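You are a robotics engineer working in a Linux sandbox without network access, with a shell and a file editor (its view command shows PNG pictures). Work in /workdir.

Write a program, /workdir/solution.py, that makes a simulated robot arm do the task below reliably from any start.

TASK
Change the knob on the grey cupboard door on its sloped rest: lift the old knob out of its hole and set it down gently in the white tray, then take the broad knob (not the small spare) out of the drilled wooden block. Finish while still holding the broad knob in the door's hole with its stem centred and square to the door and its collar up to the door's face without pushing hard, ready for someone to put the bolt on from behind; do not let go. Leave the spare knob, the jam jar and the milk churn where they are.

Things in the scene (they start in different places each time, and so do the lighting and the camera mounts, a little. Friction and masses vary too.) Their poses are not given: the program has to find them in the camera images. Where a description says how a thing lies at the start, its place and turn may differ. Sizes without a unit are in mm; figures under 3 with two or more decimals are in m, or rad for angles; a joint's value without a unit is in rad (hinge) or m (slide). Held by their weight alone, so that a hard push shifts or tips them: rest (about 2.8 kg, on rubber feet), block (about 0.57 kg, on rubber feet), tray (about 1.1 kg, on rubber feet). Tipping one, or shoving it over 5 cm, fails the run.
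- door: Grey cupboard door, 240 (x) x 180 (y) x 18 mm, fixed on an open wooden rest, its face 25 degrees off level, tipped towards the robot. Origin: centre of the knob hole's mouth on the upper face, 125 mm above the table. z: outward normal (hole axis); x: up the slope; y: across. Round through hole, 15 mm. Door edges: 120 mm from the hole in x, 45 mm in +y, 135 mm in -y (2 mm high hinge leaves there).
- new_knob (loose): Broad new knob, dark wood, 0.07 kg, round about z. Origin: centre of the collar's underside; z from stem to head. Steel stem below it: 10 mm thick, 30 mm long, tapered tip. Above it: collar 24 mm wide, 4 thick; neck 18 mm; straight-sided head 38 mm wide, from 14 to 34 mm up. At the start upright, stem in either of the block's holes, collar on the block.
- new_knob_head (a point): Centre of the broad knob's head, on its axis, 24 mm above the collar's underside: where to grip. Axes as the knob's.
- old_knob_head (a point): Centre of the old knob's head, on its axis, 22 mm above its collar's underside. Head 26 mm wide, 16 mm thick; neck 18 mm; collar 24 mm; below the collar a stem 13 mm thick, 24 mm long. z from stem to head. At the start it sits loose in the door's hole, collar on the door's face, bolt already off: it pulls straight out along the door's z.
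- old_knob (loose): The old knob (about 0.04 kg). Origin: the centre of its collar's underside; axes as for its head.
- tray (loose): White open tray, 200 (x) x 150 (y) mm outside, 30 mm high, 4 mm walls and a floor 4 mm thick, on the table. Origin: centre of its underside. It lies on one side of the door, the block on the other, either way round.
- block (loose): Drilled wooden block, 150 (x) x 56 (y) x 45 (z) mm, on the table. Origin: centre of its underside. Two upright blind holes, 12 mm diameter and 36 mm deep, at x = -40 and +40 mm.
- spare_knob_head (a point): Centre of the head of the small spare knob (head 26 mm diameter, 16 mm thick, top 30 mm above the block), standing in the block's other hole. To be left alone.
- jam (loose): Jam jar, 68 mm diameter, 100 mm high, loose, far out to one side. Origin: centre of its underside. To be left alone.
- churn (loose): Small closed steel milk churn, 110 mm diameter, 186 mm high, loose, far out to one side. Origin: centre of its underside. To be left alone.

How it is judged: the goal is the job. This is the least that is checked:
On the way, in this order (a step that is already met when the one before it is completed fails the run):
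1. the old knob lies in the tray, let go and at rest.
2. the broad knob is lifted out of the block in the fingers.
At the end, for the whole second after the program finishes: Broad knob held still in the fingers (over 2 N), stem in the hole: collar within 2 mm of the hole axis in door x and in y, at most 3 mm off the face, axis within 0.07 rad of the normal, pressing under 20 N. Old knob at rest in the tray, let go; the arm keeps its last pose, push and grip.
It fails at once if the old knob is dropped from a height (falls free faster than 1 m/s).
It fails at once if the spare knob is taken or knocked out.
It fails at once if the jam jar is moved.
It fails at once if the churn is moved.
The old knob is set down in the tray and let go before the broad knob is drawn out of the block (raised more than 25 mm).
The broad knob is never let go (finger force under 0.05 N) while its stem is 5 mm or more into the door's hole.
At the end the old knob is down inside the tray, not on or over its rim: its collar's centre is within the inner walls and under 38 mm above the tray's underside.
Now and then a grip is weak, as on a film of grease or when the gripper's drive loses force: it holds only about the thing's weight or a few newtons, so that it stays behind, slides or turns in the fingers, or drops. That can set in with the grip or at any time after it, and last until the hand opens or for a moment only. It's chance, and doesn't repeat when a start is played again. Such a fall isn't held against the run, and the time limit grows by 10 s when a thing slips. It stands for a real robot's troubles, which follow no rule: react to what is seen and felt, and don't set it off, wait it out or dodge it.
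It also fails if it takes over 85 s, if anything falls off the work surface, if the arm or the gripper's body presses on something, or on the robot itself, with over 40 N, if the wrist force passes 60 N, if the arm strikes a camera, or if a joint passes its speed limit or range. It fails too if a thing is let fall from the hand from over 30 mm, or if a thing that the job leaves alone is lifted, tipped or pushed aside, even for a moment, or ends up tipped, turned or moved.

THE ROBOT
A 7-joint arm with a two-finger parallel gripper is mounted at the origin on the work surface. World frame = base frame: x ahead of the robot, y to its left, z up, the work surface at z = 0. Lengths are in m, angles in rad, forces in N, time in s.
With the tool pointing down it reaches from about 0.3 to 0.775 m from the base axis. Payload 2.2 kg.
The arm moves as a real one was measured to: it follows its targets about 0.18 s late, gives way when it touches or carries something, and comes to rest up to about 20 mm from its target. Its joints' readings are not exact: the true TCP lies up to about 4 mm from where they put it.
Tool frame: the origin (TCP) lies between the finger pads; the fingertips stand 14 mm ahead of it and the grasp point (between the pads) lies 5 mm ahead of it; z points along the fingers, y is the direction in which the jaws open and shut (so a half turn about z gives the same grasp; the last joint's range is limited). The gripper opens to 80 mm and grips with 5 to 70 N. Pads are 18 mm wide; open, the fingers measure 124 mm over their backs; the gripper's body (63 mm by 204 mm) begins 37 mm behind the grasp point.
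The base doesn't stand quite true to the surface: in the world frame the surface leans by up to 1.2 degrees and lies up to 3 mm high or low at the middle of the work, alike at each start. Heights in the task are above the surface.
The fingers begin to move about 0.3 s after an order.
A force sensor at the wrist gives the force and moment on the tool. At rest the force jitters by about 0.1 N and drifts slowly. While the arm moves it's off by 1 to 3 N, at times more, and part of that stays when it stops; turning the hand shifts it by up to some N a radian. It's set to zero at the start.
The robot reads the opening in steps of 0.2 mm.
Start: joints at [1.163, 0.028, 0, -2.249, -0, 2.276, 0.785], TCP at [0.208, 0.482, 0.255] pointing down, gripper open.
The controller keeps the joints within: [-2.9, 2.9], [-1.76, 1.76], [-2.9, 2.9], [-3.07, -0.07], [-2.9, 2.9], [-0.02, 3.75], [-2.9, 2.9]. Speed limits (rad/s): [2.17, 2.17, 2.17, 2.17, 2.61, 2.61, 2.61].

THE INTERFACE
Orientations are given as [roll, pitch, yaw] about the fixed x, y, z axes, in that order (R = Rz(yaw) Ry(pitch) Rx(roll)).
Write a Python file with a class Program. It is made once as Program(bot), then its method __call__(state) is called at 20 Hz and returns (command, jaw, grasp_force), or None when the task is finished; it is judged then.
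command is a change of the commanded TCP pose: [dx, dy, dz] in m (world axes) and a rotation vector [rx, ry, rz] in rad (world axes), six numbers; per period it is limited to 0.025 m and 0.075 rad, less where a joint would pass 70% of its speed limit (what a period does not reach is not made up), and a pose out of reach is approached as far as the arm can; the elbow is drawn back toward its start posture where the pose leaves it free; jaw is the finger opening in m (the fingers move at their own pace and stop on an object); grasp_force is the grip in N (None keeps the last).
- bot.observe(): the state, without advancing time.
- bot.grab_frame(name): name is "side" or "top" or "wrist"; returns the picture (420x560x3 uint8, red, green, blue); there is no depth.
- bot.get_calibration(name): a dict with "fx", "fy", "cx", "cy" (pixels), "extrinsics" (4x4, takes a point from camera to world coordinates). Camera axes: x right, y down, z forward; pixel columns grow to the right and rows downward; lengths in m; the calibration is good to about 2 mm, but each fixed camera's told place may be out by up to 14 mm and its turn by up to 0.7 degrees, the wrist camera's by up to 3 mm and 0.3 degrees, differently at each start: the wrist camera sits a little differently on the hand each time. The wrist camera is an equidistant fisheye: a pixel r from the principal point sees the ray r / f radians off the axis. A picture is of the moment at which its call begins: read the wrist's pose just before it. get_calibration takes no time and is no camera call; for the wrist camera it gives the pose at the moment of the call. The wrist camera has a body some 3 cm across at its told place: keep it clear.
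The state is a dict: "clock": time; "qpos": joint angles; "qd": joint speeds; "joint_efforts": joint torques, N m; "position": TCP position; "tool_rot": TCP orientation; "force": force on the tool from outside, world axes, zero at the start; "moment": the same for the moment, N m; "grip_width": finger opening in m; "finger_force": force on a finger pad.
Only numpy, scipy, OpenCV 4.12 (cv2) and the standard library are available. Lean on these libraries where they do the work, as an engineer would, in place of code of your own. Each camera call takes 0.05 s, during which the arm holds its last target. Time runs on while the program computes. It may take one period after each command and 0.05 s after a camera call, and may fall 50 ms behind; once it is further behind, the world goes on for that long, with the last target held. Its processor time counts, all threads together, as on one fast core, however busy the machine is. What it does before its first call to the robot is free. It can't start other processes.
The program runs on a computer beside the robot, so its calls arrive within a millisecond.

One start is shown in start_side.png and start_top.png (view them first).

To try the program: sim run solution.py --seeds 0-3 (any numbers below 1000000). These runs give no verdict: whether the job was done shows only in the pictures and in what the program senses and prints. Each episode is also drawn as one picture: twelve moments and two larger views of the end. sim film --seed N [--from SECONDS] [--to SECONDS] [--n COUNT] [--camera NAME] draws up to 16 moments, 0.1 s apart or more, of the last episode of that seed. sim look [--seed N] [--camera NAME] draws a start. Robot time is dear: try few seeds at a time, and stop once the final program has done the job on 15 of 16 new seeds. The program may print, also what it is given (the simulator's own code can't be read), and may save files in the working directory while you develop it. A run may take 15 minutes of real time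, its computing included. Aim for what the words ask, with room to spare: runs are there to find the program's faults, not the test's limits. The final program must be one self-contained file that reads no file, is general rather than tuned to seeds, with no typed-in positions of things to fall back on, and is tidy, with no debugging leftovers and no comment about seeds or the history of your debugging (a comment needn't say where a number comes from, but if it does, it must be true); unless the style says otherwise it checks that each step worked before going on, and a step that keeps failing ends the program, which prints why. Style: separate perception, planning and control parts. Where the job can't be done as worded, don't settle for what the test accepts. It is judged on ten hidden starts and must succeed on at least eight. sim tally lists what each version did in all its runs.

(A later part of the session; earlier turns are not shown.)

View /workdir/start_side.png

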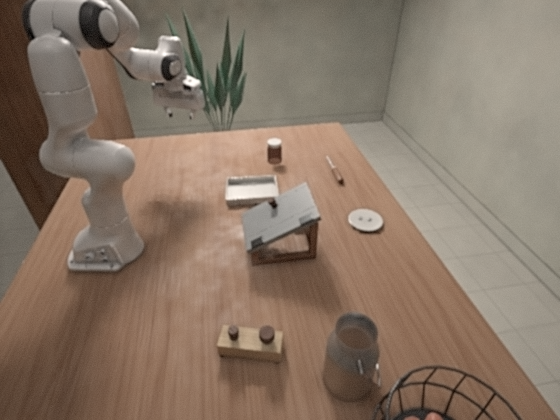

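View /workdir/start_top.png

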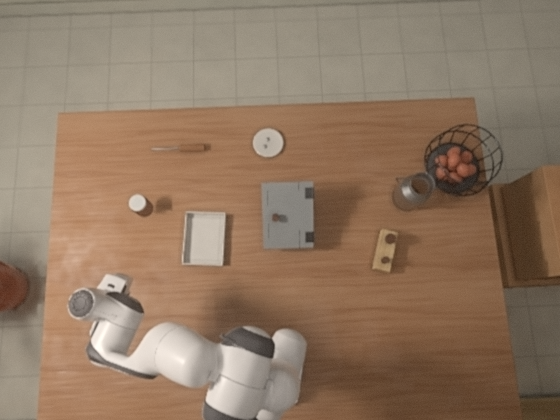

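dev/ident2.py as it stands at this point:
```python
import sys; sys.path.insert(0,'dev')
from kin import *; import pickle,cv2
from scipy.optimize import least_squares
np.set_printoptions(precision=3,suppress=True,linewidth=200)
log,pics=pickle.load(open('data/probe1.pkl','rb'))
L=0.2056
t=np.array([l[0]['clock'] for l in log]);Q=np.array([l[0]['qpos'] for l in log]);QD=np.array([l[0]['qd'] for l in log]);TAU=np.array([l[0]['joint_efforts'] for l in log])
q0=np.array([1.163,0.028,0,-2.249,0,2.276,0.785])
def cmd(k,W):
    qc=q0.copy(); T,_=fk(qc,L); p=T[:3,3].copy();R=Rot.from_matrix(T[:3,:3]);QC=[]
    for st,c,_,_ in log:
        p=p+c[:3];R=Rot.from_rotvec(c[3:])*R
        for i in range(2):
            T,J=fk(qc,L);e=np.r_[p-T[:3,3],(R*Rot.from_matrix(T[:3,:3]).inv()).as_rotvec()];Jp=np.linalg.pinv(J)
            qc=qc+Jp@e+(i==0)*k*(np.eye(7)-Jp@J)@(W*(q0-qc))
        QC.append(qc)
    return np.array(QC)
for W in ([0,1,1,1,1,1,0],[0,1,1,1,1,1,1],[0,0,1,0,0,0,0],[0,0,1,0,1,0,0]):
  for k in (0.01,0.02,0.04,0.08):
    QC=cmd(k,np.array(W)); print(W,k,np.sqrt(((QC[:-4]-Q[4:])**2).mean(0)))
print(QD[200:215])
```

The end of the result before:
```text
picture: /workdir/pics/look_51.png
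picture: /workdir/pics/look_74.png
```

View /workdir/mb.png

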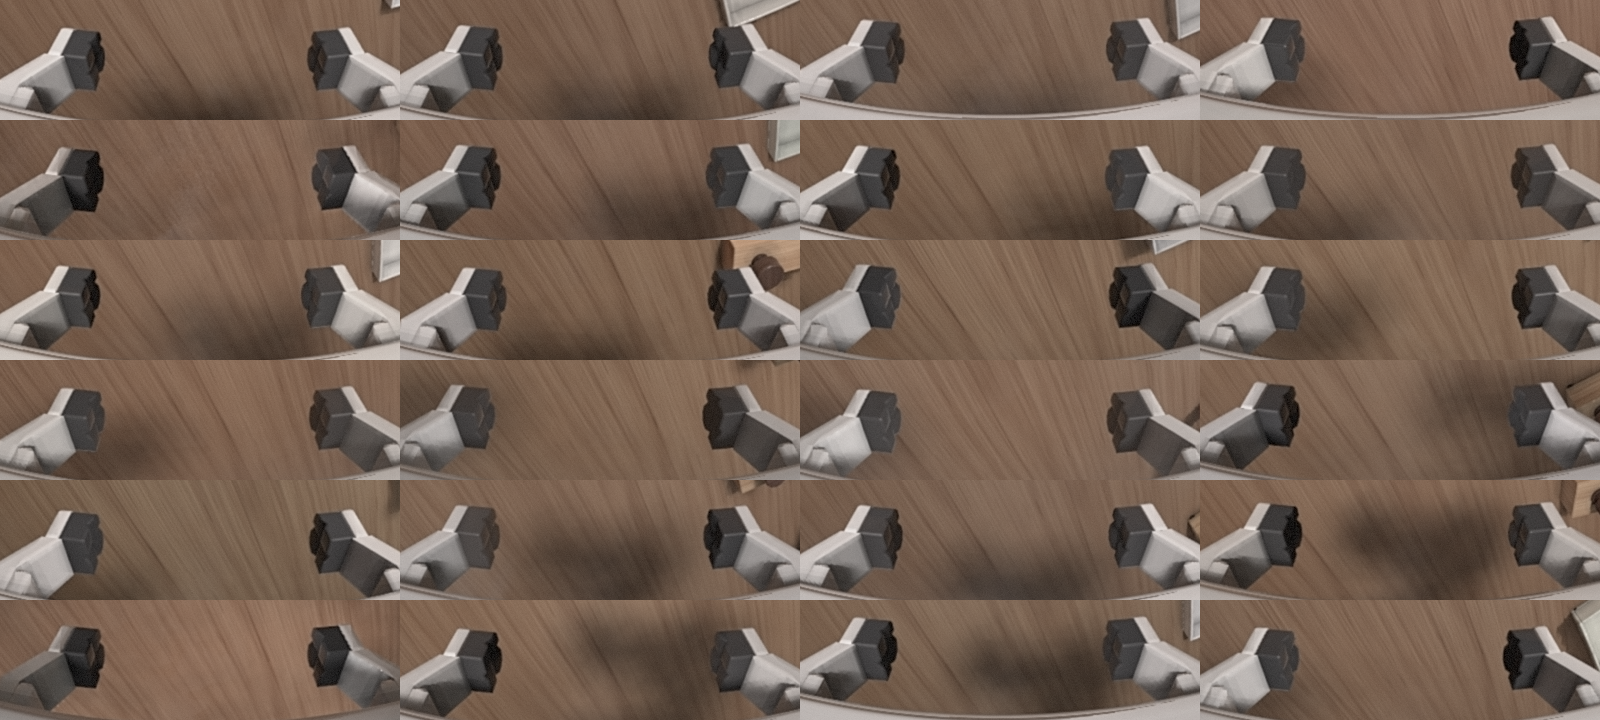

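```bash
cd /workdir; mkdir -p src; cat > src/a_common.py <<'E'
"""Change the knob on the cupboard door.

PERCEPTION  finds things roughly in the top camera, then fits their outlines in the wrist camera.
PLANNING    chooses hand turns and routes that keep clear of what stands about.
CONTROL     tracks poses despite the arm's lag and joint friction, and makes guarded moves.
TASK        strings the steps together, checks each one and recovers from slips.

Poses are 4x4 matrices; units are m, rad, N and s.
"""
from collections import deque, namedtuple

import cv2
import numpy as np
from scipy.optimize import least_squares
from scipy.spatial.transform import Rotation

cv2.setNumThreads(0)

# ======================================================================================
# SIZES AND GEOMETRY
# ======================================================================================

# A knob is a stack of cylinders (radius, from z, to z), head first, in its collar's frame.
Knob = namedtuple("Knob", "name parts radius head_z stem")
OLD = Knob("old knob", ((0.013, 0.014, 0.030), (0.009, 0.004, 0.014), (0.012, 0.0, 0.004),
                        (0.0065, -0.024, 0.0)), 0.013, 0.022, 0.024)
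BROAD = Knob("broad knob", ((0.019, 0.014, 0.034), (0.009, 0.004, 0.014), (0.012, 0.0, 0.004),
                            (0.005, -0.030, 0.0)), 0.019, 0.024, 0.030)
SPARE = Knob("spare knob", OLD.parts[:3], 0.013, 0.022, 0.0)

DOOR_SLOPE, DOOR_HEIGHT, HOLE_RADIUS = np.radians(25), 0.125, 0.0075
DOOR_X, DOOR_Y = (-0.120, 0.120), (-0.135, 0.045)
TRAY_HALF, TRAY_HEIGHT, TRAY_FLOOR = (0.100, 0.075), 0.030, 0.004
BLOCK_HALF, BLOCK_HEIGHT, BLOCK_HOLE_X = (0.075, 0.028), 0.045, 0.040
JAR_RADIUS, JAR_HEIGHT = 0.034, 0.100
CHURN_RADIUS, CHURN_HEIGHT = 0.055, 0.186

GRASP_Z, TIP_Z, BODY_Z = 0.005, 0.014, -0.032      # along the tool's z
BODY_HALF, PAD_HALF, FINGER_THICKNESS = (0.0315, 0.102), 0.009, 0.022
PERIOD = 0.05
UP = np.array([0.0, 0.0, 1.0])


class Failure(Exception):
    """A step that cannot be completed; the message says why."""


def frame(position=(0, 0, 0), rotvec=(0, 0, 0)):
    pose = np.eye(4)
    pose[:3, :3] = cv2.Rodrigues(np.array(rotvec, float))[0]
    pose[:3, 3] = position
    return pose


def along_z(distance):
    return frame((0, 0, distance))


def about_z(angle):
    return frame(rotvec=(0, 0, angle))


FLIP = frame(rotvec=(np.pi, 0, 0))
inv = np.linalg.inv
norm = np.linalg.norm


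def apply(pose, points):
    return np.asarray(points) @ pose[:3, :3].T + pose[:3, 3]


def unit(vectors):
    return vectors / (norm(vectors, axis=-1, keepdims=True) + 1e-12)


def difference(a, b):
    """The shift and rotation vector, in world axes, that take pose b to pose a."""
    return np.r_[a[:3, 3] - b[:3, 3], Rotation.from_matrix(a[:3, :3] @ b[:3, :3].T).as_rotvec()]


def displaced(pose, change):
    """The pose after a shift and a turn about its own origin, both in world axes."""
    result = frame(pose[:3, 3] + change[:3], change[3:])
    result[:3, :3] = result[:3, :3] @ pose[:3, :3]
    return result


def shifted(pose, shift):
    return displaced(pose, np.r_[shift, 0, 0, 0])


def angle_between(a, b):
    return np.arctan2(norm(np.cross(a, b)), np.dot(a, b))


def pointed(pose, axis):
    """The pose turned the shortest way about its origin so that its z lies along axis."""
    turn = unit(np.cross(pose[:3, 2], axis)) * angle_between(pose[:3, 2], axis)
    return displaced(pose, np.r_[0, 0, 0, turn])


def heading(pose):
    return np.arctan2(pose[1, 0], pose[0, 0])


def hand_boxes(width):
    """The gripper's body and fingers as (low corner, high corner) in the tool frame."""
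    inner, outer, x = width / 2, width / 2 + FINGER_THICKNESS, PAD_HALF + 0.002
    return [((-BODY_HALF[0], -BODY_HALF[1], -0.11), (*BODY_HALF, BODY_Z)),
            ((-x, inner, BODY_Z), (x, outer, TIP_Z)),
            ((-x, -outer, BODY_Z), (x, -inner, TIP_Z))]


E
cat > src/b_percept.py <<'E'
# ======================================================================================
# PERCEPTION
# ======================================================================================

# Weights on log(red, green, blue). Wood is warm, paint and steel are not.
WARMTH = np.array([1.0, 0.0, -1.0], np.float32)
LIGHTNESS = np.full(3, 1 / 3, np.float32)
PALE_WOOD = LIGHTNESS + np.array([-2.0, 4.0, -2.0], np.float32)


class View:
    """A picture with its camera model; a wrist picture also has the hand's pose and opening."""

    def __init__(self, image, calibration, camera, tool=None, width=None):
        self.rgb = image.astype(np.float32) + 4
        self.focal = np.array([calibration["fx"], calibration["fy"]])
        self.centre = np.array([calibration["cx"], calibration["cy"]])
        self.camera, self.tool, self.width = camera, tool, width

    def project(self, points):
        p = (points - self.camera[:3, 3]) @ self.camera[:3, :3]
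        if self.tool is None:
            scale = 1 / p[..., 2]
        else:
            off_axis = np.hypot(p[..., 0], p[..., 1]) + 1e-12
            scale = np.arctan2(off_axis, p[..., 2]) / off_axis
        return p[..., :2] * scale[..., None] * self.focal + self.centre

    def log_colour(self, blur):
        return np.log(cv2.GaussianBlur(self.rgb, (0, 0), blur))

    def shows(self, points, hand_hides=True):
        """Which of the points fall inside the picture and are not behind the hand."""
        pixels = self.project(points)
        seen = ((pixels > 4) & (pixels < np.array(self.rgb.shape[1::-1]) - 5)).all(-1)
        if self.tool is not None and hand_hides:
            to_tool = inv(self.tool)
            eye = apply(to_tool, self.camera[:3, 3])
            rays = apply(to_tool, points) - eye + 1e-12
            for low, high in hand_boxes(self.width):
                a, b = (np.array(low) - 0.001 - eye) / rays, (np.array(high) + 0.001 - eye) / rays
                enter, leave = np.minimum(a, b).max(-1), np.maximum(a, b).min(-1)
                seen &= ~((enter < leave) & (enter < 1) & (leave > 0))
        return seen


def sample(image, pixels):
    """The image at a two-dimensional array of pixel positions."""
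    return cv2.remap(image, pixels.astype(np.float32), None, cv2.INTER_LINEAR,
                     borderMode=cv2.BORDER_REPLICATE)


# ---- Outlines. Each is an array (n, 3, 3) of point, tangent and outward direction. ----

def line_edge(start, end, outward, step=0.005):
    start, end = np.array(start, float), np.array(end, float)
    count = max(int(norm(end - start) / step), 1)
    points = start + ((np.arange(count) + 0.5) / count)[:, None] * (end - start)
    return np.stack(np.broadcast_arrays(points, unit(end - start), np.array(outward, float)), 1)


def rectangle_edge(xs, ys, z):
    return np.concatenate(
        [line_edge((x, ys[0], z), (x, ys[1], z), (side, 0, 0)) for x, side in zip(xs, (-1, 1))]
        + [line_edge((xs[0], y, z), (xs[1], y, z), (0, side, 0)) for y, side in zip(ys, (-1, 1))])


def circle_edge(radius, z, count):
    angles = np.arange(count) * 2 * np.pi / count
    radial = np.c_[np.cos(angles), np.sin(angles), np.zeros(count)]
    return np.stack([radius * radial + z * UP, np.cross(UP, radial), radial], 1)


def behind_knob(eye, points, parts):
    """Which sight lines from the eye through the points meet the knob (all in its frame)."""
    rays = points - eye + 1e-12
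    a, b = (rays[..., :2] ** 2).sum(-1), rays[..., :2] @ eye[:2]
    hit = np.zeros(a.shape, bool)
    for radius, low, high in parts:
        root = b * b - a * (eye[:2] @ eye[:2] - radius ** 2)
        half = np.sqrt(np.maximum(root, 0))
        t0, t1 = (low - eye[2]) / rays[..., 2], (high - eye[2]) / rays[..., 2]
        hit |= (root > 0) & (np.maximum((-b - half) / a, np.minimum(t0, t1))
                             < np.minimum((-b + half) / a, np.maximum(t0, t1)))
    return hit


def knob_edge(parts, eye, hiding=None):
    """The silhouette of a knob's parts as seen from the eye, given in the knob's frame."""
    pieces = []
    for radius, low, high in parts:
        pieces += [circle_edge(radius, z, int(radius * 3000)) for z in (low, high)]
        if norm(eye[:2]) > 1.5 * radius:
            spread = np.arccos(radius / norm(eye[:2]))
            for angle in np.arctan2(eye[1], eye[0]) + np.array([spread, -spread]):
                radial = np.array([np.cos(angle), np.sin(angle), 0])
                pieces.append(line_edge(radius * radial + low * UP, radius * radial + high * UP,
                                        radial, 0.0015))
    edge = np.concatenate(pieces)
    across = unit(np.cross(edge[:, 1], edge[:, 0] - eye)) * 0.0002
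    first = behind_knob(eye, edge[:, 0] + across, hiding or parts)
    second = behind_knob(eye, edge[:, 0] - across, hiding or parts)
    edge[:, 2] = unit(np.where(first[:, None], -across, across))
    return edge[first != second]


def edge_in_picture(view, pose, edge):
    """Pixels of the outline's points and their outward unit normals."""
    pixels = view.project(apply(pose, edge[:, 0]))
    tangents = unit(view.project(apply(pose, edge[:, 0] + 1e-4 * edge[:, 1])) - pixels)
    outward = view.project(apply(pose, edge[:, 0] + 1e-4 * edge[:, 2])) - pixels
    normals = tangents[:, ::-1] * (1, -1)
    return pixels, normals * np.sign((normals * outward).sum(1))[:, None]


def find_edges(view, pixels, normals, reach, cues):
    """How far along each normal the picture's edge lies, and whether there is one.

    An edge counts only if one of the cues (weights on log colour) rises across it going outward.
    """
    offsets = np.arange(-2 * reach - 6, 2 * reach + 7) / 2
    lines = pixels[:, None] + offsets[:, None] * normals[:, None]
    sideways = (normals[:, ::-1] * (1, -1))[:, None]
    profile = sum(sample(view.rgb, lines + k * sideways) for k in (-1.0, 0.0, 1.0)) / 3
    slope = norm(profile[:, 7:-5] - profile[:, 5:-7], axis=2)
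    smooth = np.log(cv2.blur(profile, (3, 1)))
    rise = ((smooth[:, 11:-1] - smooth[:, 1:-11]) @ np.array(cues).T).max(2)
    peak = np.zeros(slope.shape, bool)
    peak[:, 1:-1] = (slope[:, 1:-1] >= slope[:, :-2]) & (slope[:, 1:-1] > slope[:, 2:])
    nearness = np.exp(-0.5 * (offsets[6:-6] / reach) ** 2)
    score = peak * (rise > 0.06) * np.sqrt(slope) * np.minimum(rise, 0.4) * nearness
    rows, best = np.arange(len(pixels)), score[:, 1:-1].argmax(1) + 1
    before, at, after = (slope[rows, best + k] for k in (-1, 0, 1))
    fraction = np.clip((after - before) / (2 * (2 * at - before - after) + 1e-6), -0.5, 0.5)
    return offsets[6:-6][best] + fraction / 2, (score[rows, best] > 0) & (at > 3)


Fit = namedtuple("Fit", "pose support")      # support: the share of the outline that was found


def fit_outline(view, guess, outline, cues, spread, reaches=(8, 4, 2), hand_hides=True):
    """Refine a pose so that an outline lies on the picture's edges.

    outline is an edge array, or a function giving one from the eye's place in the thing's frame.
    spread is how far the guess may be out, as shift and turn in its own axes.
    """
    spread, x, support = np.array(spread, float), np.zeros(6), 0.0

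    def pose_of(x):
        change = x * spread
        return guess @ frame(change[:3], change[3:])

    for reach in reaches:
        pose = pose_of(x)
        edge = outline(apply(inv(pose), view.camera[:3, 3])) if callable(outline) else outline
        edge = edge[view.shows(apply(pose, edge[:, 0]), hand_hides)]
        if len(edge) < 10:
            return Fit(guess, 0.0)
        pixels, normals = edge_in_picture(view, pose, edge)
        offsets, found = find_edges(view, pixels, normals, reach, cues)
        if found.sum() < 8:
            return Fit(guess, 0.0)
        points, normals = edge[found, 0], normals[found]
        wanted = (pixels[found] * normals).sum(1) + offsets[found]

        def misses(x):
            return (view.project(apply(pose_of(x), points)) * normals).sum(1) - wanted

        def residuals(x):
            miss, scale = misses(x), reach / 4
            return np.r_[np.sign(miss) * np.sqrt(np.log1p((miss / scale) ** 2)) * 0.5, x]

        x = least_squares(residuals, x, method="lm", xtol=1e-3, ftol=1e-3, max_nfev=60).x
        support = (np.abs(misses(x)) < 1.2).sum() / len(edge)
    return Fit(pose_of(x), support)


def search_outline(view, guess, edge, cue, distance, turns=(0.0,), step=0.003):
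    """The best match of an outline among shifts and turns of the guess in its own xy plane."""
    image = view.log_colour(1.5) @ cue
    grid = np.arange(-distance, distance + step / 2, step)
    shifts = np.stack(np.meshgrid(grid, grid, [0.0]), -1).reshape(-1, 3)
    best_score, best = -np.inf, guess
    for turn in turns:
        pose = guess @ about_z(turn)
        seen = edge[view.shows(apply(pose, edge[:, 0]))]
        if len(seen) < 10:
            continue
        seen = seen[::max(len(seen) // 50, 1)]
        normals = 3 * edge_in_picture(view, pose, seen)[1]
        pixels = view.project(apply(pose, seen[:, 0] + shifts[:, None]))
        rise = sample(image, pixels + normals) - sample(image, pixels - normals)
        scores = np.clip(rise, -0.1, 0.3).mean(1)
        if scores.max() > best_score:
            best_score, best = scores.max(), pose @ frame(shifts[scores.argmax()])
    return best


DOOR_EDGE = rectangle_edge(DOOR_X, DOOR_Y, 0.0)
TRAY_EDGE = rectangle_edge(*[(-h, h) for h in TRAY_HALF], TRAY_HEIGHT)
BLOCK_EDGE = rectangle_edge(*[(-h, h) for h in BLOCK_HALF], BLOCK_HEIGHT)
E
cat > dev/t1.py <<'E'
import pickle,time
exec(open('src/a_common.py').read()+open('src/b_percept.py').read())
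np.set_printoptions(precision=4,suppress=True,linewidth=200)
log,pics=pickle.load(open('data/probe1.pkl','rb'))
def tool(st): T=frame(st['position']);T[:3,:3]=Rotation.from_euler('xyz',st['tool_rot']).as_matrix();return T
def mk(p): return View(p[3],p[2],np.array(p[2]['extrinsics']),tool(p[1]),p[1]['grip_width'])
def draw(v,items,k=3):
    im=cv2.resize(np.clip(v.rgb[...,::-1]*1.2,0,255).astype(np.uint8),None,fx=k,fy=k,interpolation=cv2.INTER_CUBIC)
    for pose,e in items:
        if callable(e): e=e(apply(inv(pose),v.camera[:3,3]))
        for u in v.project(apply(pose,e[:,0])): cv2.circle(im,tuple(np.round((u+.5)*k-.5).astype(int).tolist()),1,(0,255,0),-1)
    return im
if __name__=='__main__':
  g=frame((.594-.045*np.sin(.26)-.004,-.03+.045*np.cos(.26),.125),(0,0,.26))@frame(rotvec=(0,-DOOR_SLOPE,0))
  out=[]
  for p in pics:
    if not p[0].startswith(('door','step','jaw')): continue
    v=mk(p);t=time.time();s=search_outline(v,g,DOOR_EDGE,WARMTH,.04,(-.1,-.05,0,.05,.1),.004);t1=time.time()
    f=fit_outline(v,s,DOOR_EDGE,[WARMTH,LIGHTNESS*.4],(.01,.01,.006,.03,.03,.05),(10,5,2));t2=time.time()
    ol=lambda eye:knob_edge(OLD.parts[:3],eye)
    k=fit_outline(v,f.pose,ol,[-WARMTH],(.002,.002,.0003,.003,.003,0),(5,2))
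    print(p[0],f.pose[:3,3]*1e3,Rotation.from_matrix(f.pose[:3,:3]).as_euler('xyz',degrees=True),round(f.support,2),(inv(f.pose)@k.pose)[:3,3]*1e3,round(k.support,2),np.round([t1-t,t2-t1,time.time()-t2],3))
    if p[0]=='door70': cv2.imwrite('ma.png',draw(v,[(f.pose,DOOR_EDGE),(k.pose,ol)]))
E
python3 dev/t1.py
```

View /workdir/ma.png

```text
door150 [595.7208  -7.1053 121.6668] [ -0.3871 -24.2237  16.6395] 0.87 [-2.323  -0.7373 -0.0399] 0.66 [0.02  0.013 0.011]
door150b [595.58    -7.0111 121.3414] [ -0.3794 -24.1172  16.6332] 0.93 [-0.9133 -0.3014 -0.0854] 0.69 [0.014 0.012 0.01 ]
door70 [593.1509  -5.9827 124.2768] [  0.5756 -24.989   17.5057] 0.75 [-0.1505 -0.9191 -0.0418] 0.67 [0.013 0.015 0.01 ]
step [593.5607  -6.0849 124.584 ] [  0.7402 -24.5699  17.284 ] 0.79 [-0.4467 -0.5304 -0.0612] 0.59 [0.014 0.012 0.008]
step [593.8158  -5.8301 124.4675] [  0.8485 -24.5057  16.9493] 0.76 [-0.1843 -0.4486 -0.1029] 0.7 [0.013 0.012 0.008]
step [594.5256  -4.6822 123.3175] [ -0.0715 -24.3074  16.8339] 0.74 [-0.86   -1.6164 -0.0962] 0.72 [0.013 0.011 0.009]
step [594.5284  -5.3752 123.224 ] [  0.0784 -24.5545  17.0313] 0.83 [-0.4986 -0.8836 -0.1145] 0.73 [0.013 0.014 0.008]
step [594.0175  -4.1159 124.1415] [ -0.0489 -24.0805  16.7244] 0.65 [-0.0952 -1.717  -0.0816] 0.59 [0.013 0.013 0.011]
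stepi [593.4045  -6.088  124.6761] [  0.7015 -24.5076  17.3549] 0.84 [-0.6152 -0.5629 -0.053 ] 0.69 [0.012 0.011 0.009]
stepi [588.7463   0.6811 128.091 ] [ -0.3835 -24.205   16.7771] 0.57 [ 0.9058  0.5569 -0.0218] 0.08 [0.013 0.009 0.009]
jaw0.038 [593.3708  -5.9078 124.6222] [  0.6942 -24.5354  17.3646] 0.83 [-0.0707 -0.4112 -0.0742] 0.62 [0.012 0.01  0.007]
jaw0.0 [589.825    0.4655 128.9797] [  0.447  -23.1771  15.7383] 0.61 [ 0.3527 -0.0755 -0.0093] 0.07 [0.012 0.008 0.007]
jaw0.06 [594.366   -4.9262 123.6726] [  0.0836 -24.2595  16.94  ] 0.75 [-0.4742 -1.0739 -0.0814] 0.73 [0.012 0.012 0.007]
```

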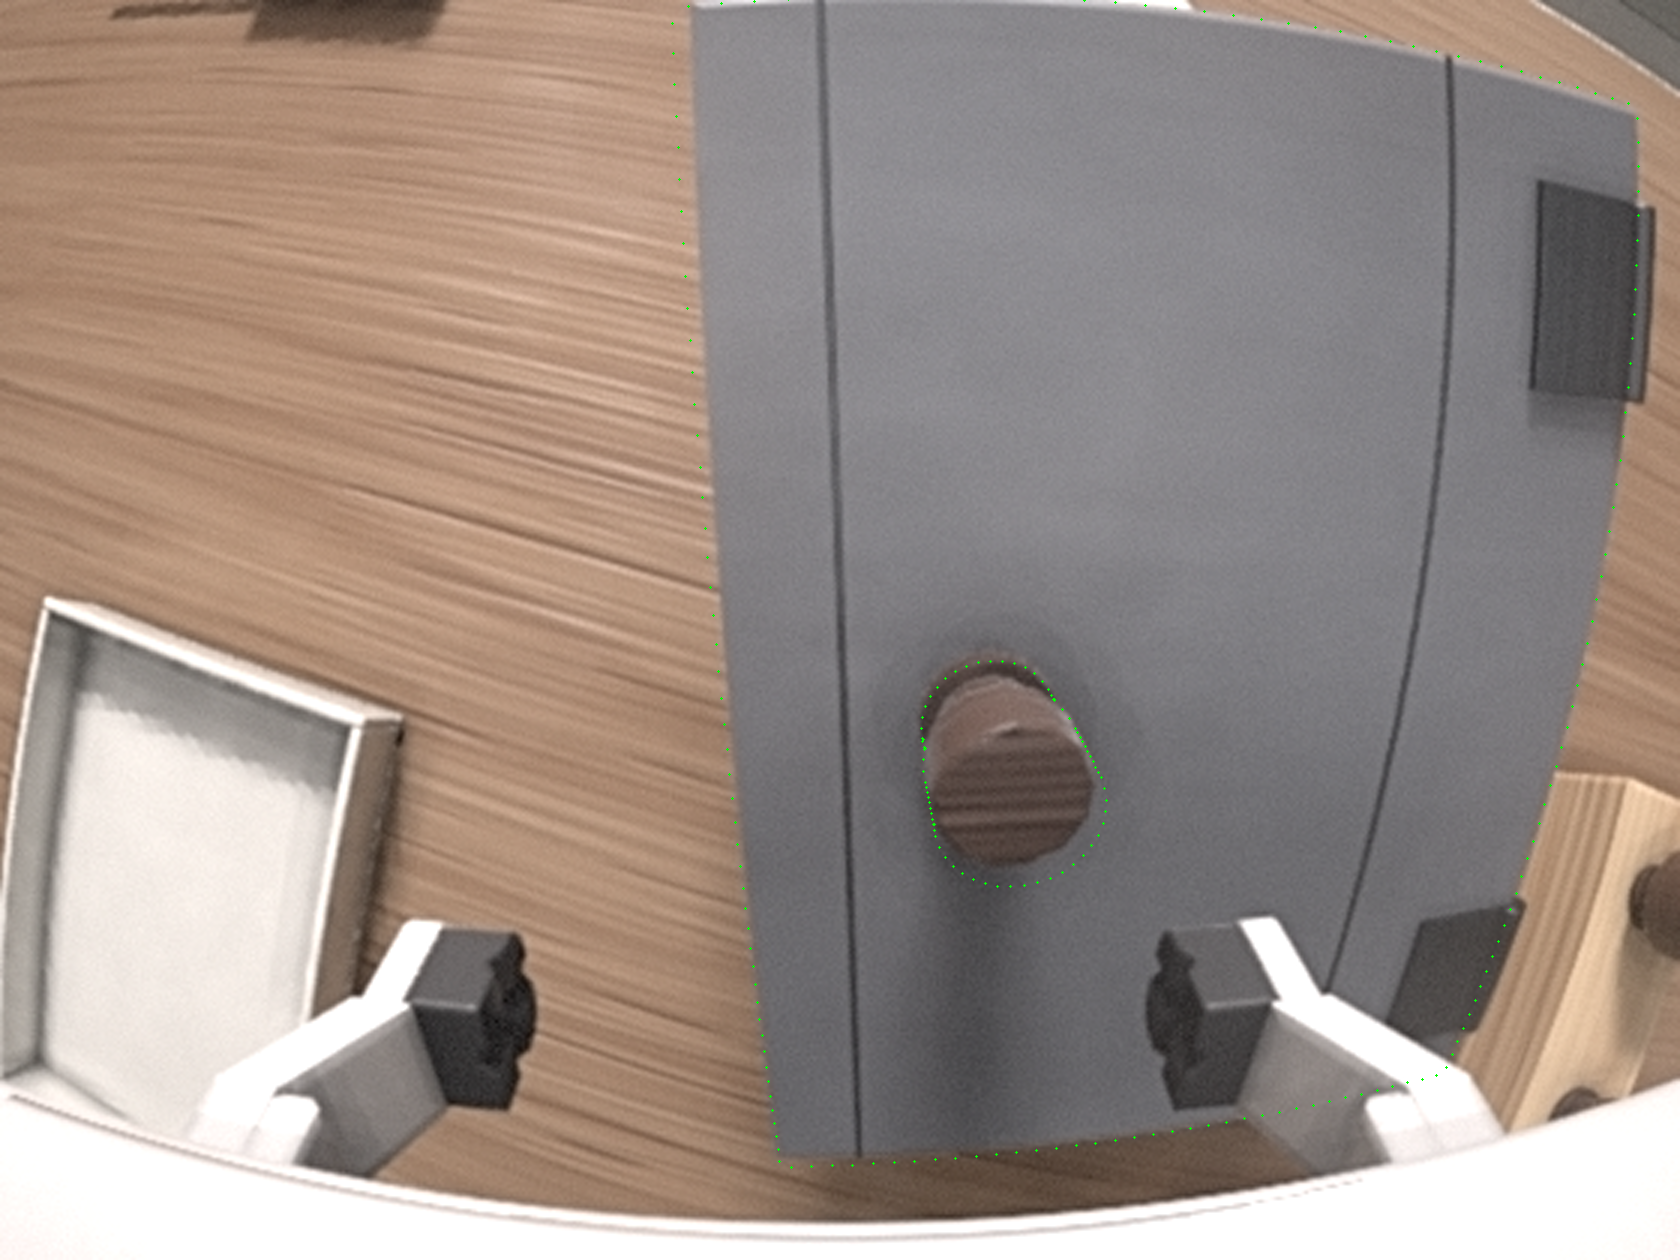

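```bash
cd /workdir; cat > dev/t2.py <<'E'
exec(open('dev/t1.py').read().split("if __name__")[0])
# subpixel boundary of the door from the warmth mask, then a free fit
def boundary(v,seed):
    w=v.log_colour(.8)@WARMTH
    m=((w<0.14)&(v.rgb.mean(2)<170)).astype(np.uint8)
    n,l=cv2.connectedComponents(cv2.morphologyEx(m,cv2.MORPH_OPEN,np.ones((3,3))))
    c=max(cv2.findContours((l==l[seed]).astype(np.uint8),cv2.RETR_EXTERNAL,cv2.CHAIN_APPROX_NONE)[0],key=len)[:,0].astype(float)
    return c[(c[:,1]>3)&(c[:,0]<556)]
g=frame((.595,-.006,.122),(0,0,.29))@frame(rotvec=(0,-DOOR_SLOPE,0))
for tag in('door150b','door70'):
  v=mk([p for p in pics if p[0]==tag][0]);c=boundary(v,(120,360))
  for free in (0,1,2):
    def res(x):
        u=(c-v.centre)/v.focal/(1+x[6]*(free>0));r=norm(u,axis=1);th=r*(1+x[7]*r*r*(free>1))
        d=np.c_[u/r[:,None]*np.sin(th)[:,None],np.cos(th)];T=inv(g@frame(x[:3],x[3:6]))@v.camera;d=d@T[:3,:3].T;P=T[:3,3]-d*(T[2,3]/d[:,2])[:,None]
        return np.maximum(abs(P[:,0])-.12,abs(P[:,1]+.045)-.09)*1e3
    r=least_squares(res,np.zeros(8),loss='cauchy',f_scale=.5,x_scale=.01);T=g@frame(r.x[:3],r.x[3:6]);print(tag,free,T[:3,3],Rotation.from_matrix(T[:3,:3]).as_euler('xyz',degrees=True),r.x[6:],np.median(abs(r.fun)))
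    if free==0: cv2.imwrite('ma.png',draw(v,[(T,DOOR_EDGE),(T,lambda eye:knob_edge(OLD.parts[:3],eye))]))
E
python3 dev/t2.py
```

View /workdir/ma.png

```text
door150b 0 [ 0.5961 -0.0078  0.12  ] [  0.3414 -23.7192  16.7113] [0. 0.] 0.41843066723989963
door150b 1 [ 0.5966 -0.0076  0.1127] [  0.7253 -23.7793  16.6613] [0.0258 0.    ] 0.38274942917562726
door150b 2 [ 0.5955 -0.0078  0.1301] [ -0.0966 -22.733   16.6834] [-0.049  -0.0349] 0.3665039480541532
door70 0 [ 0.5949 -0.0069  0.1223] [ -0.1135 -25.1428  16.6211] [0. 0.] 0.30846974950296535
door70 1 [ 0.595  -0.0068  0.1217] [ -0.081  -25.1615  16.6205] [0.003 0.   ] 0.31589407523748003
door70 2 [ 0.595  -0.0066  0.136 ] [ -0.386  -22.5847  16.7547] [-0.088  -0.0383] 0.26175253841086155
```

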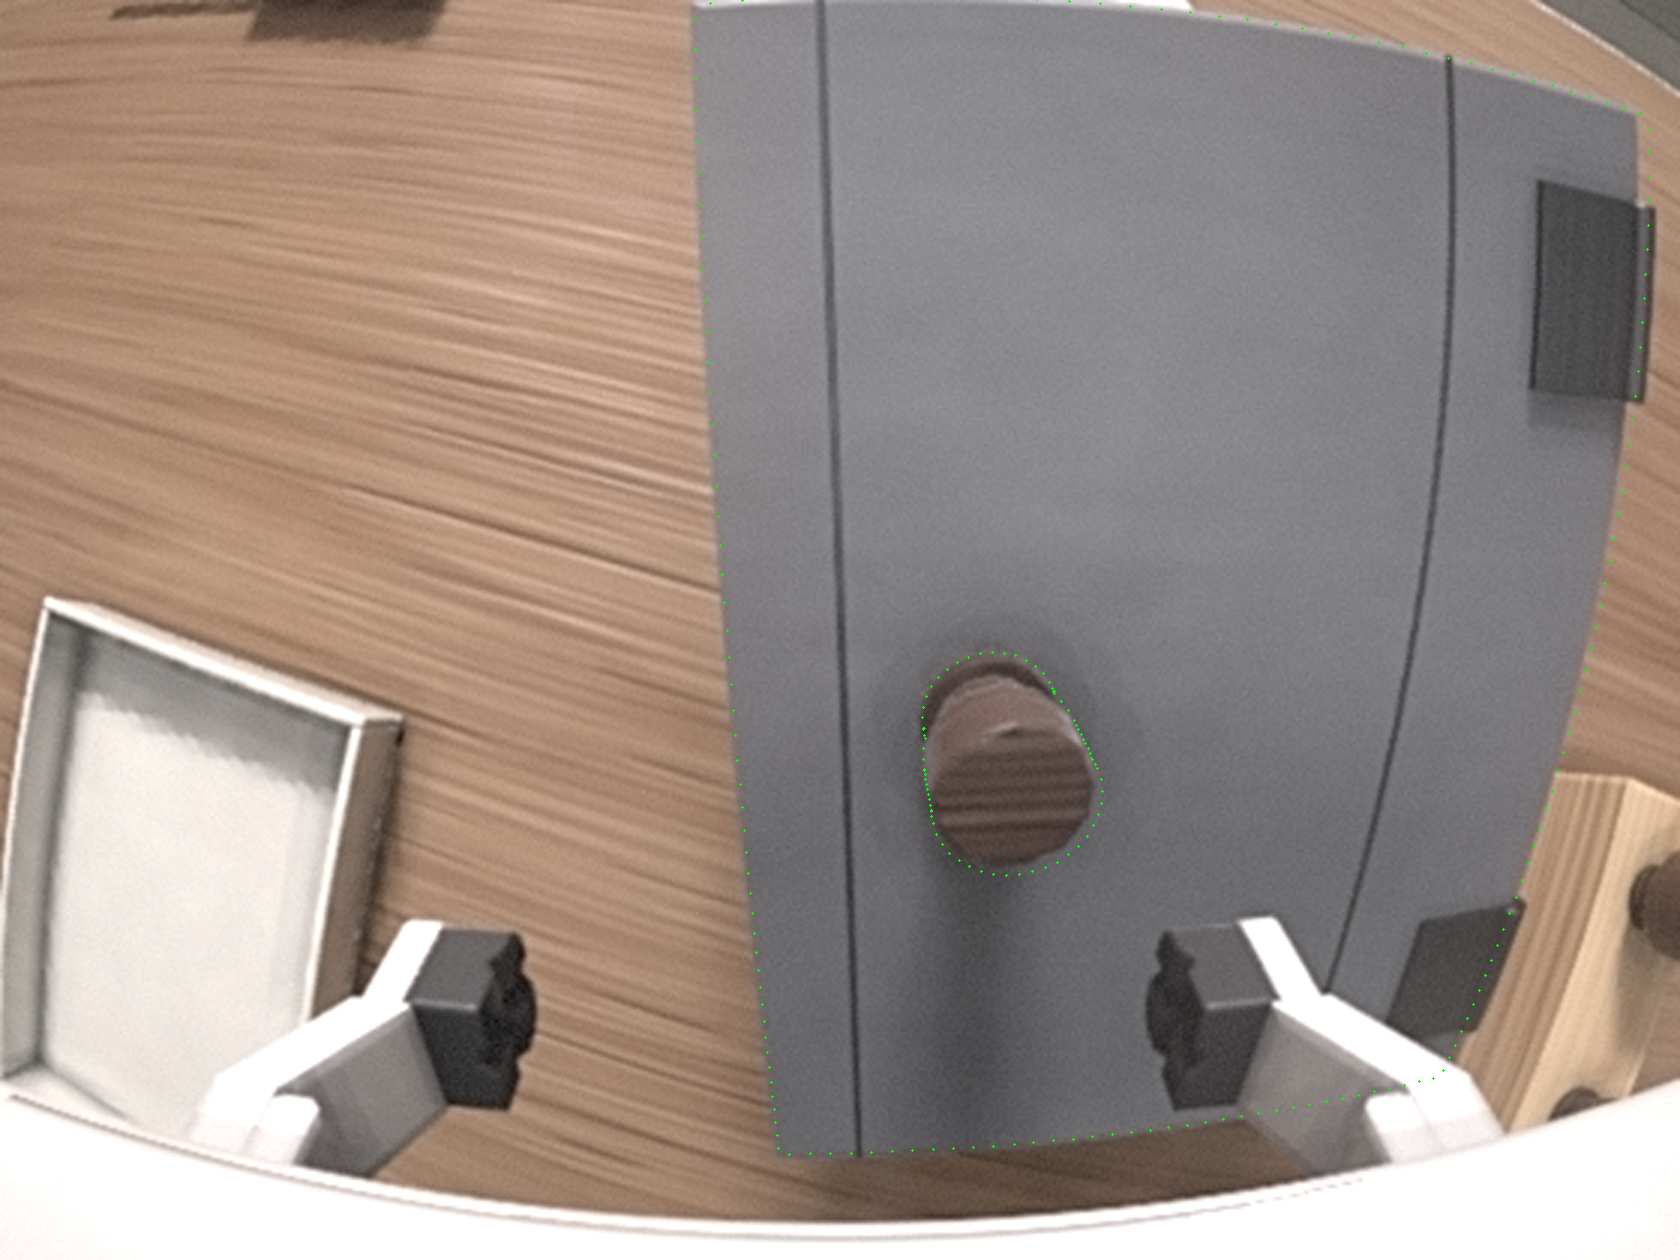

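```bash
cd /workdir; cat > dev/t3.py <<'E'
exec(open('dev/t1.py').read().split("if __name__")[0])
g=frame((.595,-.007,.122),(0,0,.29))@frame(rotvec=(0,-DOOR_SLOPE+.005,0))
def fe(v,pix,nrm,reach):
    o=np.arange(-4*reach,4*reach+1)/4; w=sample(v.log_colour(.5)@WARMTH,pix[:,None]+o[:,None]*nrm[:,None])
    d=cv2.GaussianBlur(np.gradient(w,axis=1),(15,1),3); k=d.argmax(1); return pix+o[k][:,None]*nrm,d.max(1)>0.015
D=[]
E=np.concatenate([line_edge(a,b,o,.002) for a,b,o in [((-.12,.045,0),(.12,.045,0),(0,1,0)),((-.05,-.135,0),(.05,-.135,0),(0,-1,0)),((.1,-.135,0),(.118,-.135,0),(0,-1,0)),((.12,-.133,0),(.12,.043,0),(1,0,0)),((-.12,-.133,0),(-.12,.043,0),(-1,0,0))]])
for tag in('door150','door150b','door70','jaw0.0'):
  v=mk([p for p in pics if p[0]==tag][0]);e=E[v.shows(apply(g,E[:,0]))];pix,n=edge_in_picture(v,g,e);c,ok=fe(v,pix,n,9);D.append((v,c[ok],e[ok]))
def res(x,mask,full=False):
    y=x[:7]*mask;out=[]
    for i,(v,c,e) in enumerate(D):
        u=(c-v.centre-y[2:4]*100)/v.focal/(1+y[0]);r=norm(u,axis=1);th=r*(1+y[1]*r*r)
        z=x[7+6*i:13+6*i];d=np.c_[u/r[:,None]*np.sin(th)[:,None],np.cos(th)];T=inv(g@frame(z[:3],z[3:6]))@v.camera;d=d@T[:3,:3].T;P=T[:3,3]-d*(T[2,3]/d[:,2])[:,None]
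        out.append((((P-e[:,0])*e[:,2]).sum(1)-y[4]*.1)*1e3)
    return out if full else np.concatenate(out)
for m in ([0]*7,[1,0,0,0,0,0,0],[0,1,0,0,0,0,0],[0,0,0,0,1,0,0],[1,1,0,0,0,0,0],[1,1,1,1,0,0,0]):
    r=least_squares(res,np.zeros(7+6*len(D)),args=(np.array(m),),loss='cauchy',f_scale=.5,x_scale=.01);print(m,r.x[:7],np.median(abs(r.fun)),r.cost);print(r.x[7:].reshape(-1,6)*1e3)
    if sum(m)==0:
        for o in res(r.x,np.array(m),True)[1:3]: print(np.round(o[::4],1))
E
python3 dev/t3.py
```

```text
[0, 0, 0, 0, 0, 0, 0] [ 0.0004 -0.0014 -0.006  -0.001  -0.0052  0.0215 -0.0502] 0.16146438111228067 26.22115920188471
[[ 0.9873 -0.4354  0.6035  8.0671 18.6946  0.1523]
 [ 0.9486 -0.3436  0.7088  9.5787 16.8929  0.5045]
 [ 1.7314  0.8041 -1.051   0.2169  7.4918  1.027 ]
 [ 1.4524  0.8469  0.1239 10.9127  7.8048  2.9745]]
[-0.3  0.2  0.4 -0.  -0.2  0.2  0.2  0.  -0.2  0.   0.  -0.3  0.1 -0.1  0.3 -0.5 -0.4 -0.6 -0.8 -0.4 -0.6  0.1  0.5  0.6  0.1 -0.1  0.   0.3  0.2  0.1  0.1 -0.1  0.1 -0.1  0.2  0.2  0.1 -0.1  0.
 -0.2  0.2  0.8  0.1  0.6 -0.1  0.5 -0.2 -0.9  0.6  0.2 -0.5 -0.2 -0.  -0.4 -1. ]
[-0.2 -0.   0.1  0.3 -0.2 -0.2 -0.1 -0.2  0.2 -0.3  0.1 -0.  -0.2 -0.   0.2 -0.2 -0.4 -0.3 -0.7  0.2  0.  -0.2  0.2  0.   0.4 -0.   0.1 -0.1 -0.5  0.1  0.   0.  -0.  -0.   0.1 -0.1 -0.2 -0.1 -0.1
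  0.   0. ]
[1, 0, 0, 0, 0, 0, 0] [-0.0062 -0.1372  0.1208  0.1379  0.042   0.0529 -0.0579] 0.16786106399323264 26.081769158755428
[[  1.5787  -0.4153   2.2757   6.4362  18.2697   0.7269]
 [  1.5505  -0.3024   2.3175   7.6502  17.3131   1.1371]
 [  2.3162   0.9757  -0.809  -10.5022   8.318    0.8793]
 [  2.0338   0.9962   0.3487   0.1338   8.3613   2.9669]]
[0, 1, 0, 0, 0, 0, 0] [-0.0003 -0.0032 -0.2755 -0.184  -0.0112 -0.0335  0.307 ] 0.1529593653128991 26.049023704741156
[[ 0.8969 -0.4597  0.2427  8.6963 20.4255 -0.426 ]
 [ 0.834  -0.3758  0.4391 10.6042 17.5685 -0.1621]
 [ 1.4471  0.6249 -0.229  10.9657  8.6711  1.1543]
 [ 1.187   0.6957  0.9627 21.5352  9.3724  2.9832]]
[0, 0, 0, 0, 1, 0, 0] [ 0.      0.1879  0.0596  0.0127 -0.0263 -0.1892 -0.2342] 0.14577682794686408 22.11899566461234
[[ 2.2573  1.7802  6.1142 -0.5891 12.6207 -0.3435]
 [ 2.2121  1.8075  6.4447  2.2722  8.0469 -0.2187]
 [ 3.0296  2.8283  3.4665  0.1592  7.5019  1.0204]
 [ 2.7885  2.9407  4.7144 10.8225  7.8077  2.9615]]
[1, 1, 0, 0, 0, 0, 0] [-0.0638 -0.0263 -0.335   0.6232 -0.3916 -0.1015  0.0719] 0.16007182083546678 23.052470616532872
[[  6.3874  -0.4682  14.7784  -3.5992  30.4518   0.9288]
 [  6.1519  -0.2017  15.1088  -1.4349  26.6374   1.3638]
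 [  5.353    0.8863   9.016  -11.9837  28.5407   1.0071]
 [  5.1512   0.9469  10.2099  -2.8724  28.2897   3.3021]]
[1, 1, 1, 1, 0, 0, 0] [-0.0523 -0.0179 -0.0639 -0.0463  0.011  -0.3049 -0.1874] 0.14311751698511954 21.10666063504309
[[  1.6939  -5.3783  14.5977 -16.9591  33.1542   5.4006]
 [  1.6302  -5.2036  14.8364 -14.4338  31.0779   5.6553]
 [  1.7576  -2.7884  10.5898 -17.3262  30.5717   8.0236]
 [  1.6762  -2.6598  11.5739 -10.9548  31.4092   9.0476]]
```

```bash
cd /workdir; python3 - <<'E'
s=open('src/b_percept.py').read()
a=s.index('    offsets = np.arange(-2 * reach - 6'); b=s.index('Fit = namedtuple')
s=s[:a]+'''    offsets = np.arange(-2 * reach - 6, 2 * reach + 7) / 2
    lines = pixels[:, None] + offsets[:, None] * normals[:, None]
    sideways = (normals[:, ::-1] * (1, -1))[:, None]
    profile = sum(sample(view.rgb, lines + k * sideways) for k in (-1.0, 0.0, 1.0)) / 3
    smooth = np.log(cv2.blur(profile, (3, 1)))
    rise = ((smooth[:, 9:-3] - smooth[:, 3:-9]) @ np.array(cues).T).max(2)
    best = (rise * np.exp(-0.5 * (offsets[6:-6] / reach) ** 2)).argmax(1)
    rows = np.arange(len(pixels))
    window = profile[rows[:, None], best[:, None] + np.arange(13)]
    inside, outside = window[:, :3].mean(1), window[:, -3:].mean(1)
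    step = outside - inside
    share = ((window[:, 3:-3] - inside[:, None]) * step[:, None]).sum(2) / (
        (step ** 2).sum(1)[:, None] + 1e-6)
    fraction = (0.5 - np.clip(share, 0, 1)).sum(1) / 2
    return offsets[6:-6][best] + fraction, rise[rows, best] > 0.07


'''+s[b:]
s=s.replace('''DOOR_EDGE = rectangle_edge(DOOR_X, DOOR_Y, 0.0)
''','''DOOR_EDGE = rectangle_edge(DOOR_X, DOOR_Y, 0.0)
HINGED = (DOOR_EDGE[:, 2, 1] < 0) & (np.abs(np.abs(DOOR_EDGE[:, 0, 0]) - 0.076) < 0.028)
DOOR_EDGE = DOOR_EDGE[~HINGED]
''')
open('src/b_percept.py','w').write(s)
E
sed -i 's/\[WARMTH,LIGHTNESS\*.4\]/[WARMTH+LIGHTNESS*.15]/' dev/t1.py; python3 dev/t1.py
cat > dev/t4.py <<'E'
exec(open('dev/t1.py').read().split("if __name__")[0])
def pad_edge(w,yo=.0095,x=.009,z0=-.004,z1=.014):
    E=[]
    for s in(1,-1):
        i,o=s*(w/2+.003),s*(w/2+yo)
        E+=[line_edge((x,i,z1),(x,o-s*.001,z1),(0,0,1),.001),line_edge((x,o,z0+.001),(x,o,z1-.001),(0,s,0),.001),line_edge((x-.001,o,z0),(-x+.001,o,z0),(0,s,0),.001),line_edge((-x,i,z0),(-x,o-s*.001,z0),(-1,0,0),.001)]
    return np.concatenate(E)
D=[]
for tag in('start','tray','block190','jaw0.038','jaw0.06','jaw0.0','door150'):
    v=mk([p for p in pics if p[0]==tag][0]);e=pad_edge(v.width)
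    g=v.tool@frame((0,-.002,0));f=fit_outline(v,g,e,[LIGHTNESS],(.003,.003,.003,.003,.003,.003),(10,5,3),False);print(tag,difference(inv(v.tool)@f.pose,np.eye(4))*1e3,f.support)
    pix,n=edge_in_picture(v,f.pose,e);o,ok=find_edges(v,pix,n,3,[LIGHTNESS]);D.append((v,(pix*n).sum(1)+o,n,ok))
    if tag=='start': im=draw(v,[(f.pose,e)],4)[1150:1600,300:2000]
N=len(e)
def res(x):
    out=[]
    for v,t,n,ok in D:
        e=[];w=v.width;yo,xx,z0,z1=.0095+x[3],.009+x[4],-.004+x[5],.014
        e=pad_edge(w);P=e[:,0].copy();P[:,1]+=np.sign(P[:,1])*x[3];P[:,0]*=xx/.009;P[:,2]=.014+(P[:,2]-.014)*(.014-z0)/.018
        out.append(((v.project(apply(v.tool@frame(x[:3],x[6:]),P))*n).sum(1)-t)[ok])
    return np.r_[np.concatenate(out),x[6:]*300]
r=least_squares(res,np.zeros(9),loss='cauchy',f_scale=.5,x_scale=.001);print(r.x*1e3,np.median(abs(r.fun)))
cv2.imwrite('ma.png',im)
E
python3 dev/t4.py
```

View /workdir/ma.png

```text
door150 [594.8361  -7.2711 120.3604] [ -0.7128 -24.337   16.5668] 0.99 [-0.5746 -0.4518 -0.0829] 0.67 [0.019 0.012 0.007]
door150b [594.4606  -7.2647 120.9253] [ -0.2969 -24.6823  16.5443] 0.99 [-1.1149 -0.2716 -0.0667] 0.62 [0.017 0.011 0.01 ]
door70 [594.4826  -6.2762 122.1582] [  0.13   -24.1553  16.7146] 0.99 [-0.3891 -0.3577 -0.1013] 0.51 [0.019 0.009 0.007]
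step [594.4154  -6.332  122.5364] [  0.3222 -24.0788  16.7094] 0.98 [-0.2495 -0.0955 -0.0814] 0.55 [0.019 0.01  0.007]
step [593.9304  -6.5793 123.5771] [  0.9692 -24.228   16.6811] 1.0 [-0.4378  0.168  -0.0528] 0.53 [0.018 0.01  0.008]
step [593.9929  -6.5208 123.4414] [  0.9066 -24.1812  16.6886] 0.99 [-0.1611  0.0633 -0.0788] 0.51 [0.018 0.01  0.008]
step [593.8484  -6.662  123.9605] [  1.1286 -24.1187  16.6717] 0.99 [-0.2509  0.2294 -0.0656] 0.52 [0.018 0.01  0.008]
step [593.8875  -6.621  124.0418] [  1.154  -24.0719  16.6598] 0.95 [-0.3169  0.2484 -0.0581] 0.47 [0.018 0.01  0.008]
stepi [594.5112  -6.0586 122.2493] [  0.1816 -24.1348  16.6884] 0.96 [-0.2627 -0.5623 -0.1038] 0.51 [0.019 0.009 0.008]
stepi [594.3618  -6.1251 122.5122] [  0.3572 -24.1582  16.6805] 0.99 [-0.4458 -0.3788 -0.1066] 0.48 [0.019 0.01  0.007]
jaw0.038 [594.2912  -6.1649 122.7995] [  0.4731 -24.0912  16.7034] 0.99 [-0.3852 -0.1706 -0.0933] 0.55 [0.018 0.009 0.007]
jaw0.0 [594.2228  -6.2024 122.9958] [  0.5785 -24.0008  16.6901] 1.0 [-0.3978 -0.1951 -0.0897] 0.52 [0.019 0.01  0.008]
jaw0.06 [594.2688  -6.1469 122.6485] [  0.3976 -24.0313  16.7164] 0.99 [-0.2495 -0.1743 -0.09  ] 0.47 [0.018 0.01  0.007]
start [-1.2936 -2.4911  2.2116 -0.5169 -0.0574  0.4905] 0.7142857142857143
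tray [-0.8459 -2.3026  1.4808 -0.2007 -0.293   0.0644] 0.8095238095238095
block190 [-0.9954 -2.5977  2.3772  0.6125 -0.0411 -0.6455] 0.7023809523809523
jaw0.038 [-1.1059 -2.4515  3.8719 -0.069   0.0079  0.184 ] 0.6666666666666666
jaw0.06 [-1.0446 -2.4437  2.8129 -0.0279  0.0108  0.2178] 0.7142857142857143
jaw0.0 [-3.2384 -2.4712  2.9668 -0.0182 -0.0319  0.0341] 0.5238095238095238
door150 [-0.7938 -2.4543  1.9796  1.0624 -0.063  -1.1669] 0.7857142857142857
[ 0.9269 -2.4502 -0.287  -1.3857  0.5376  0.3386  1.2855  0.1859 -1.7065] 0.314276611060734
```

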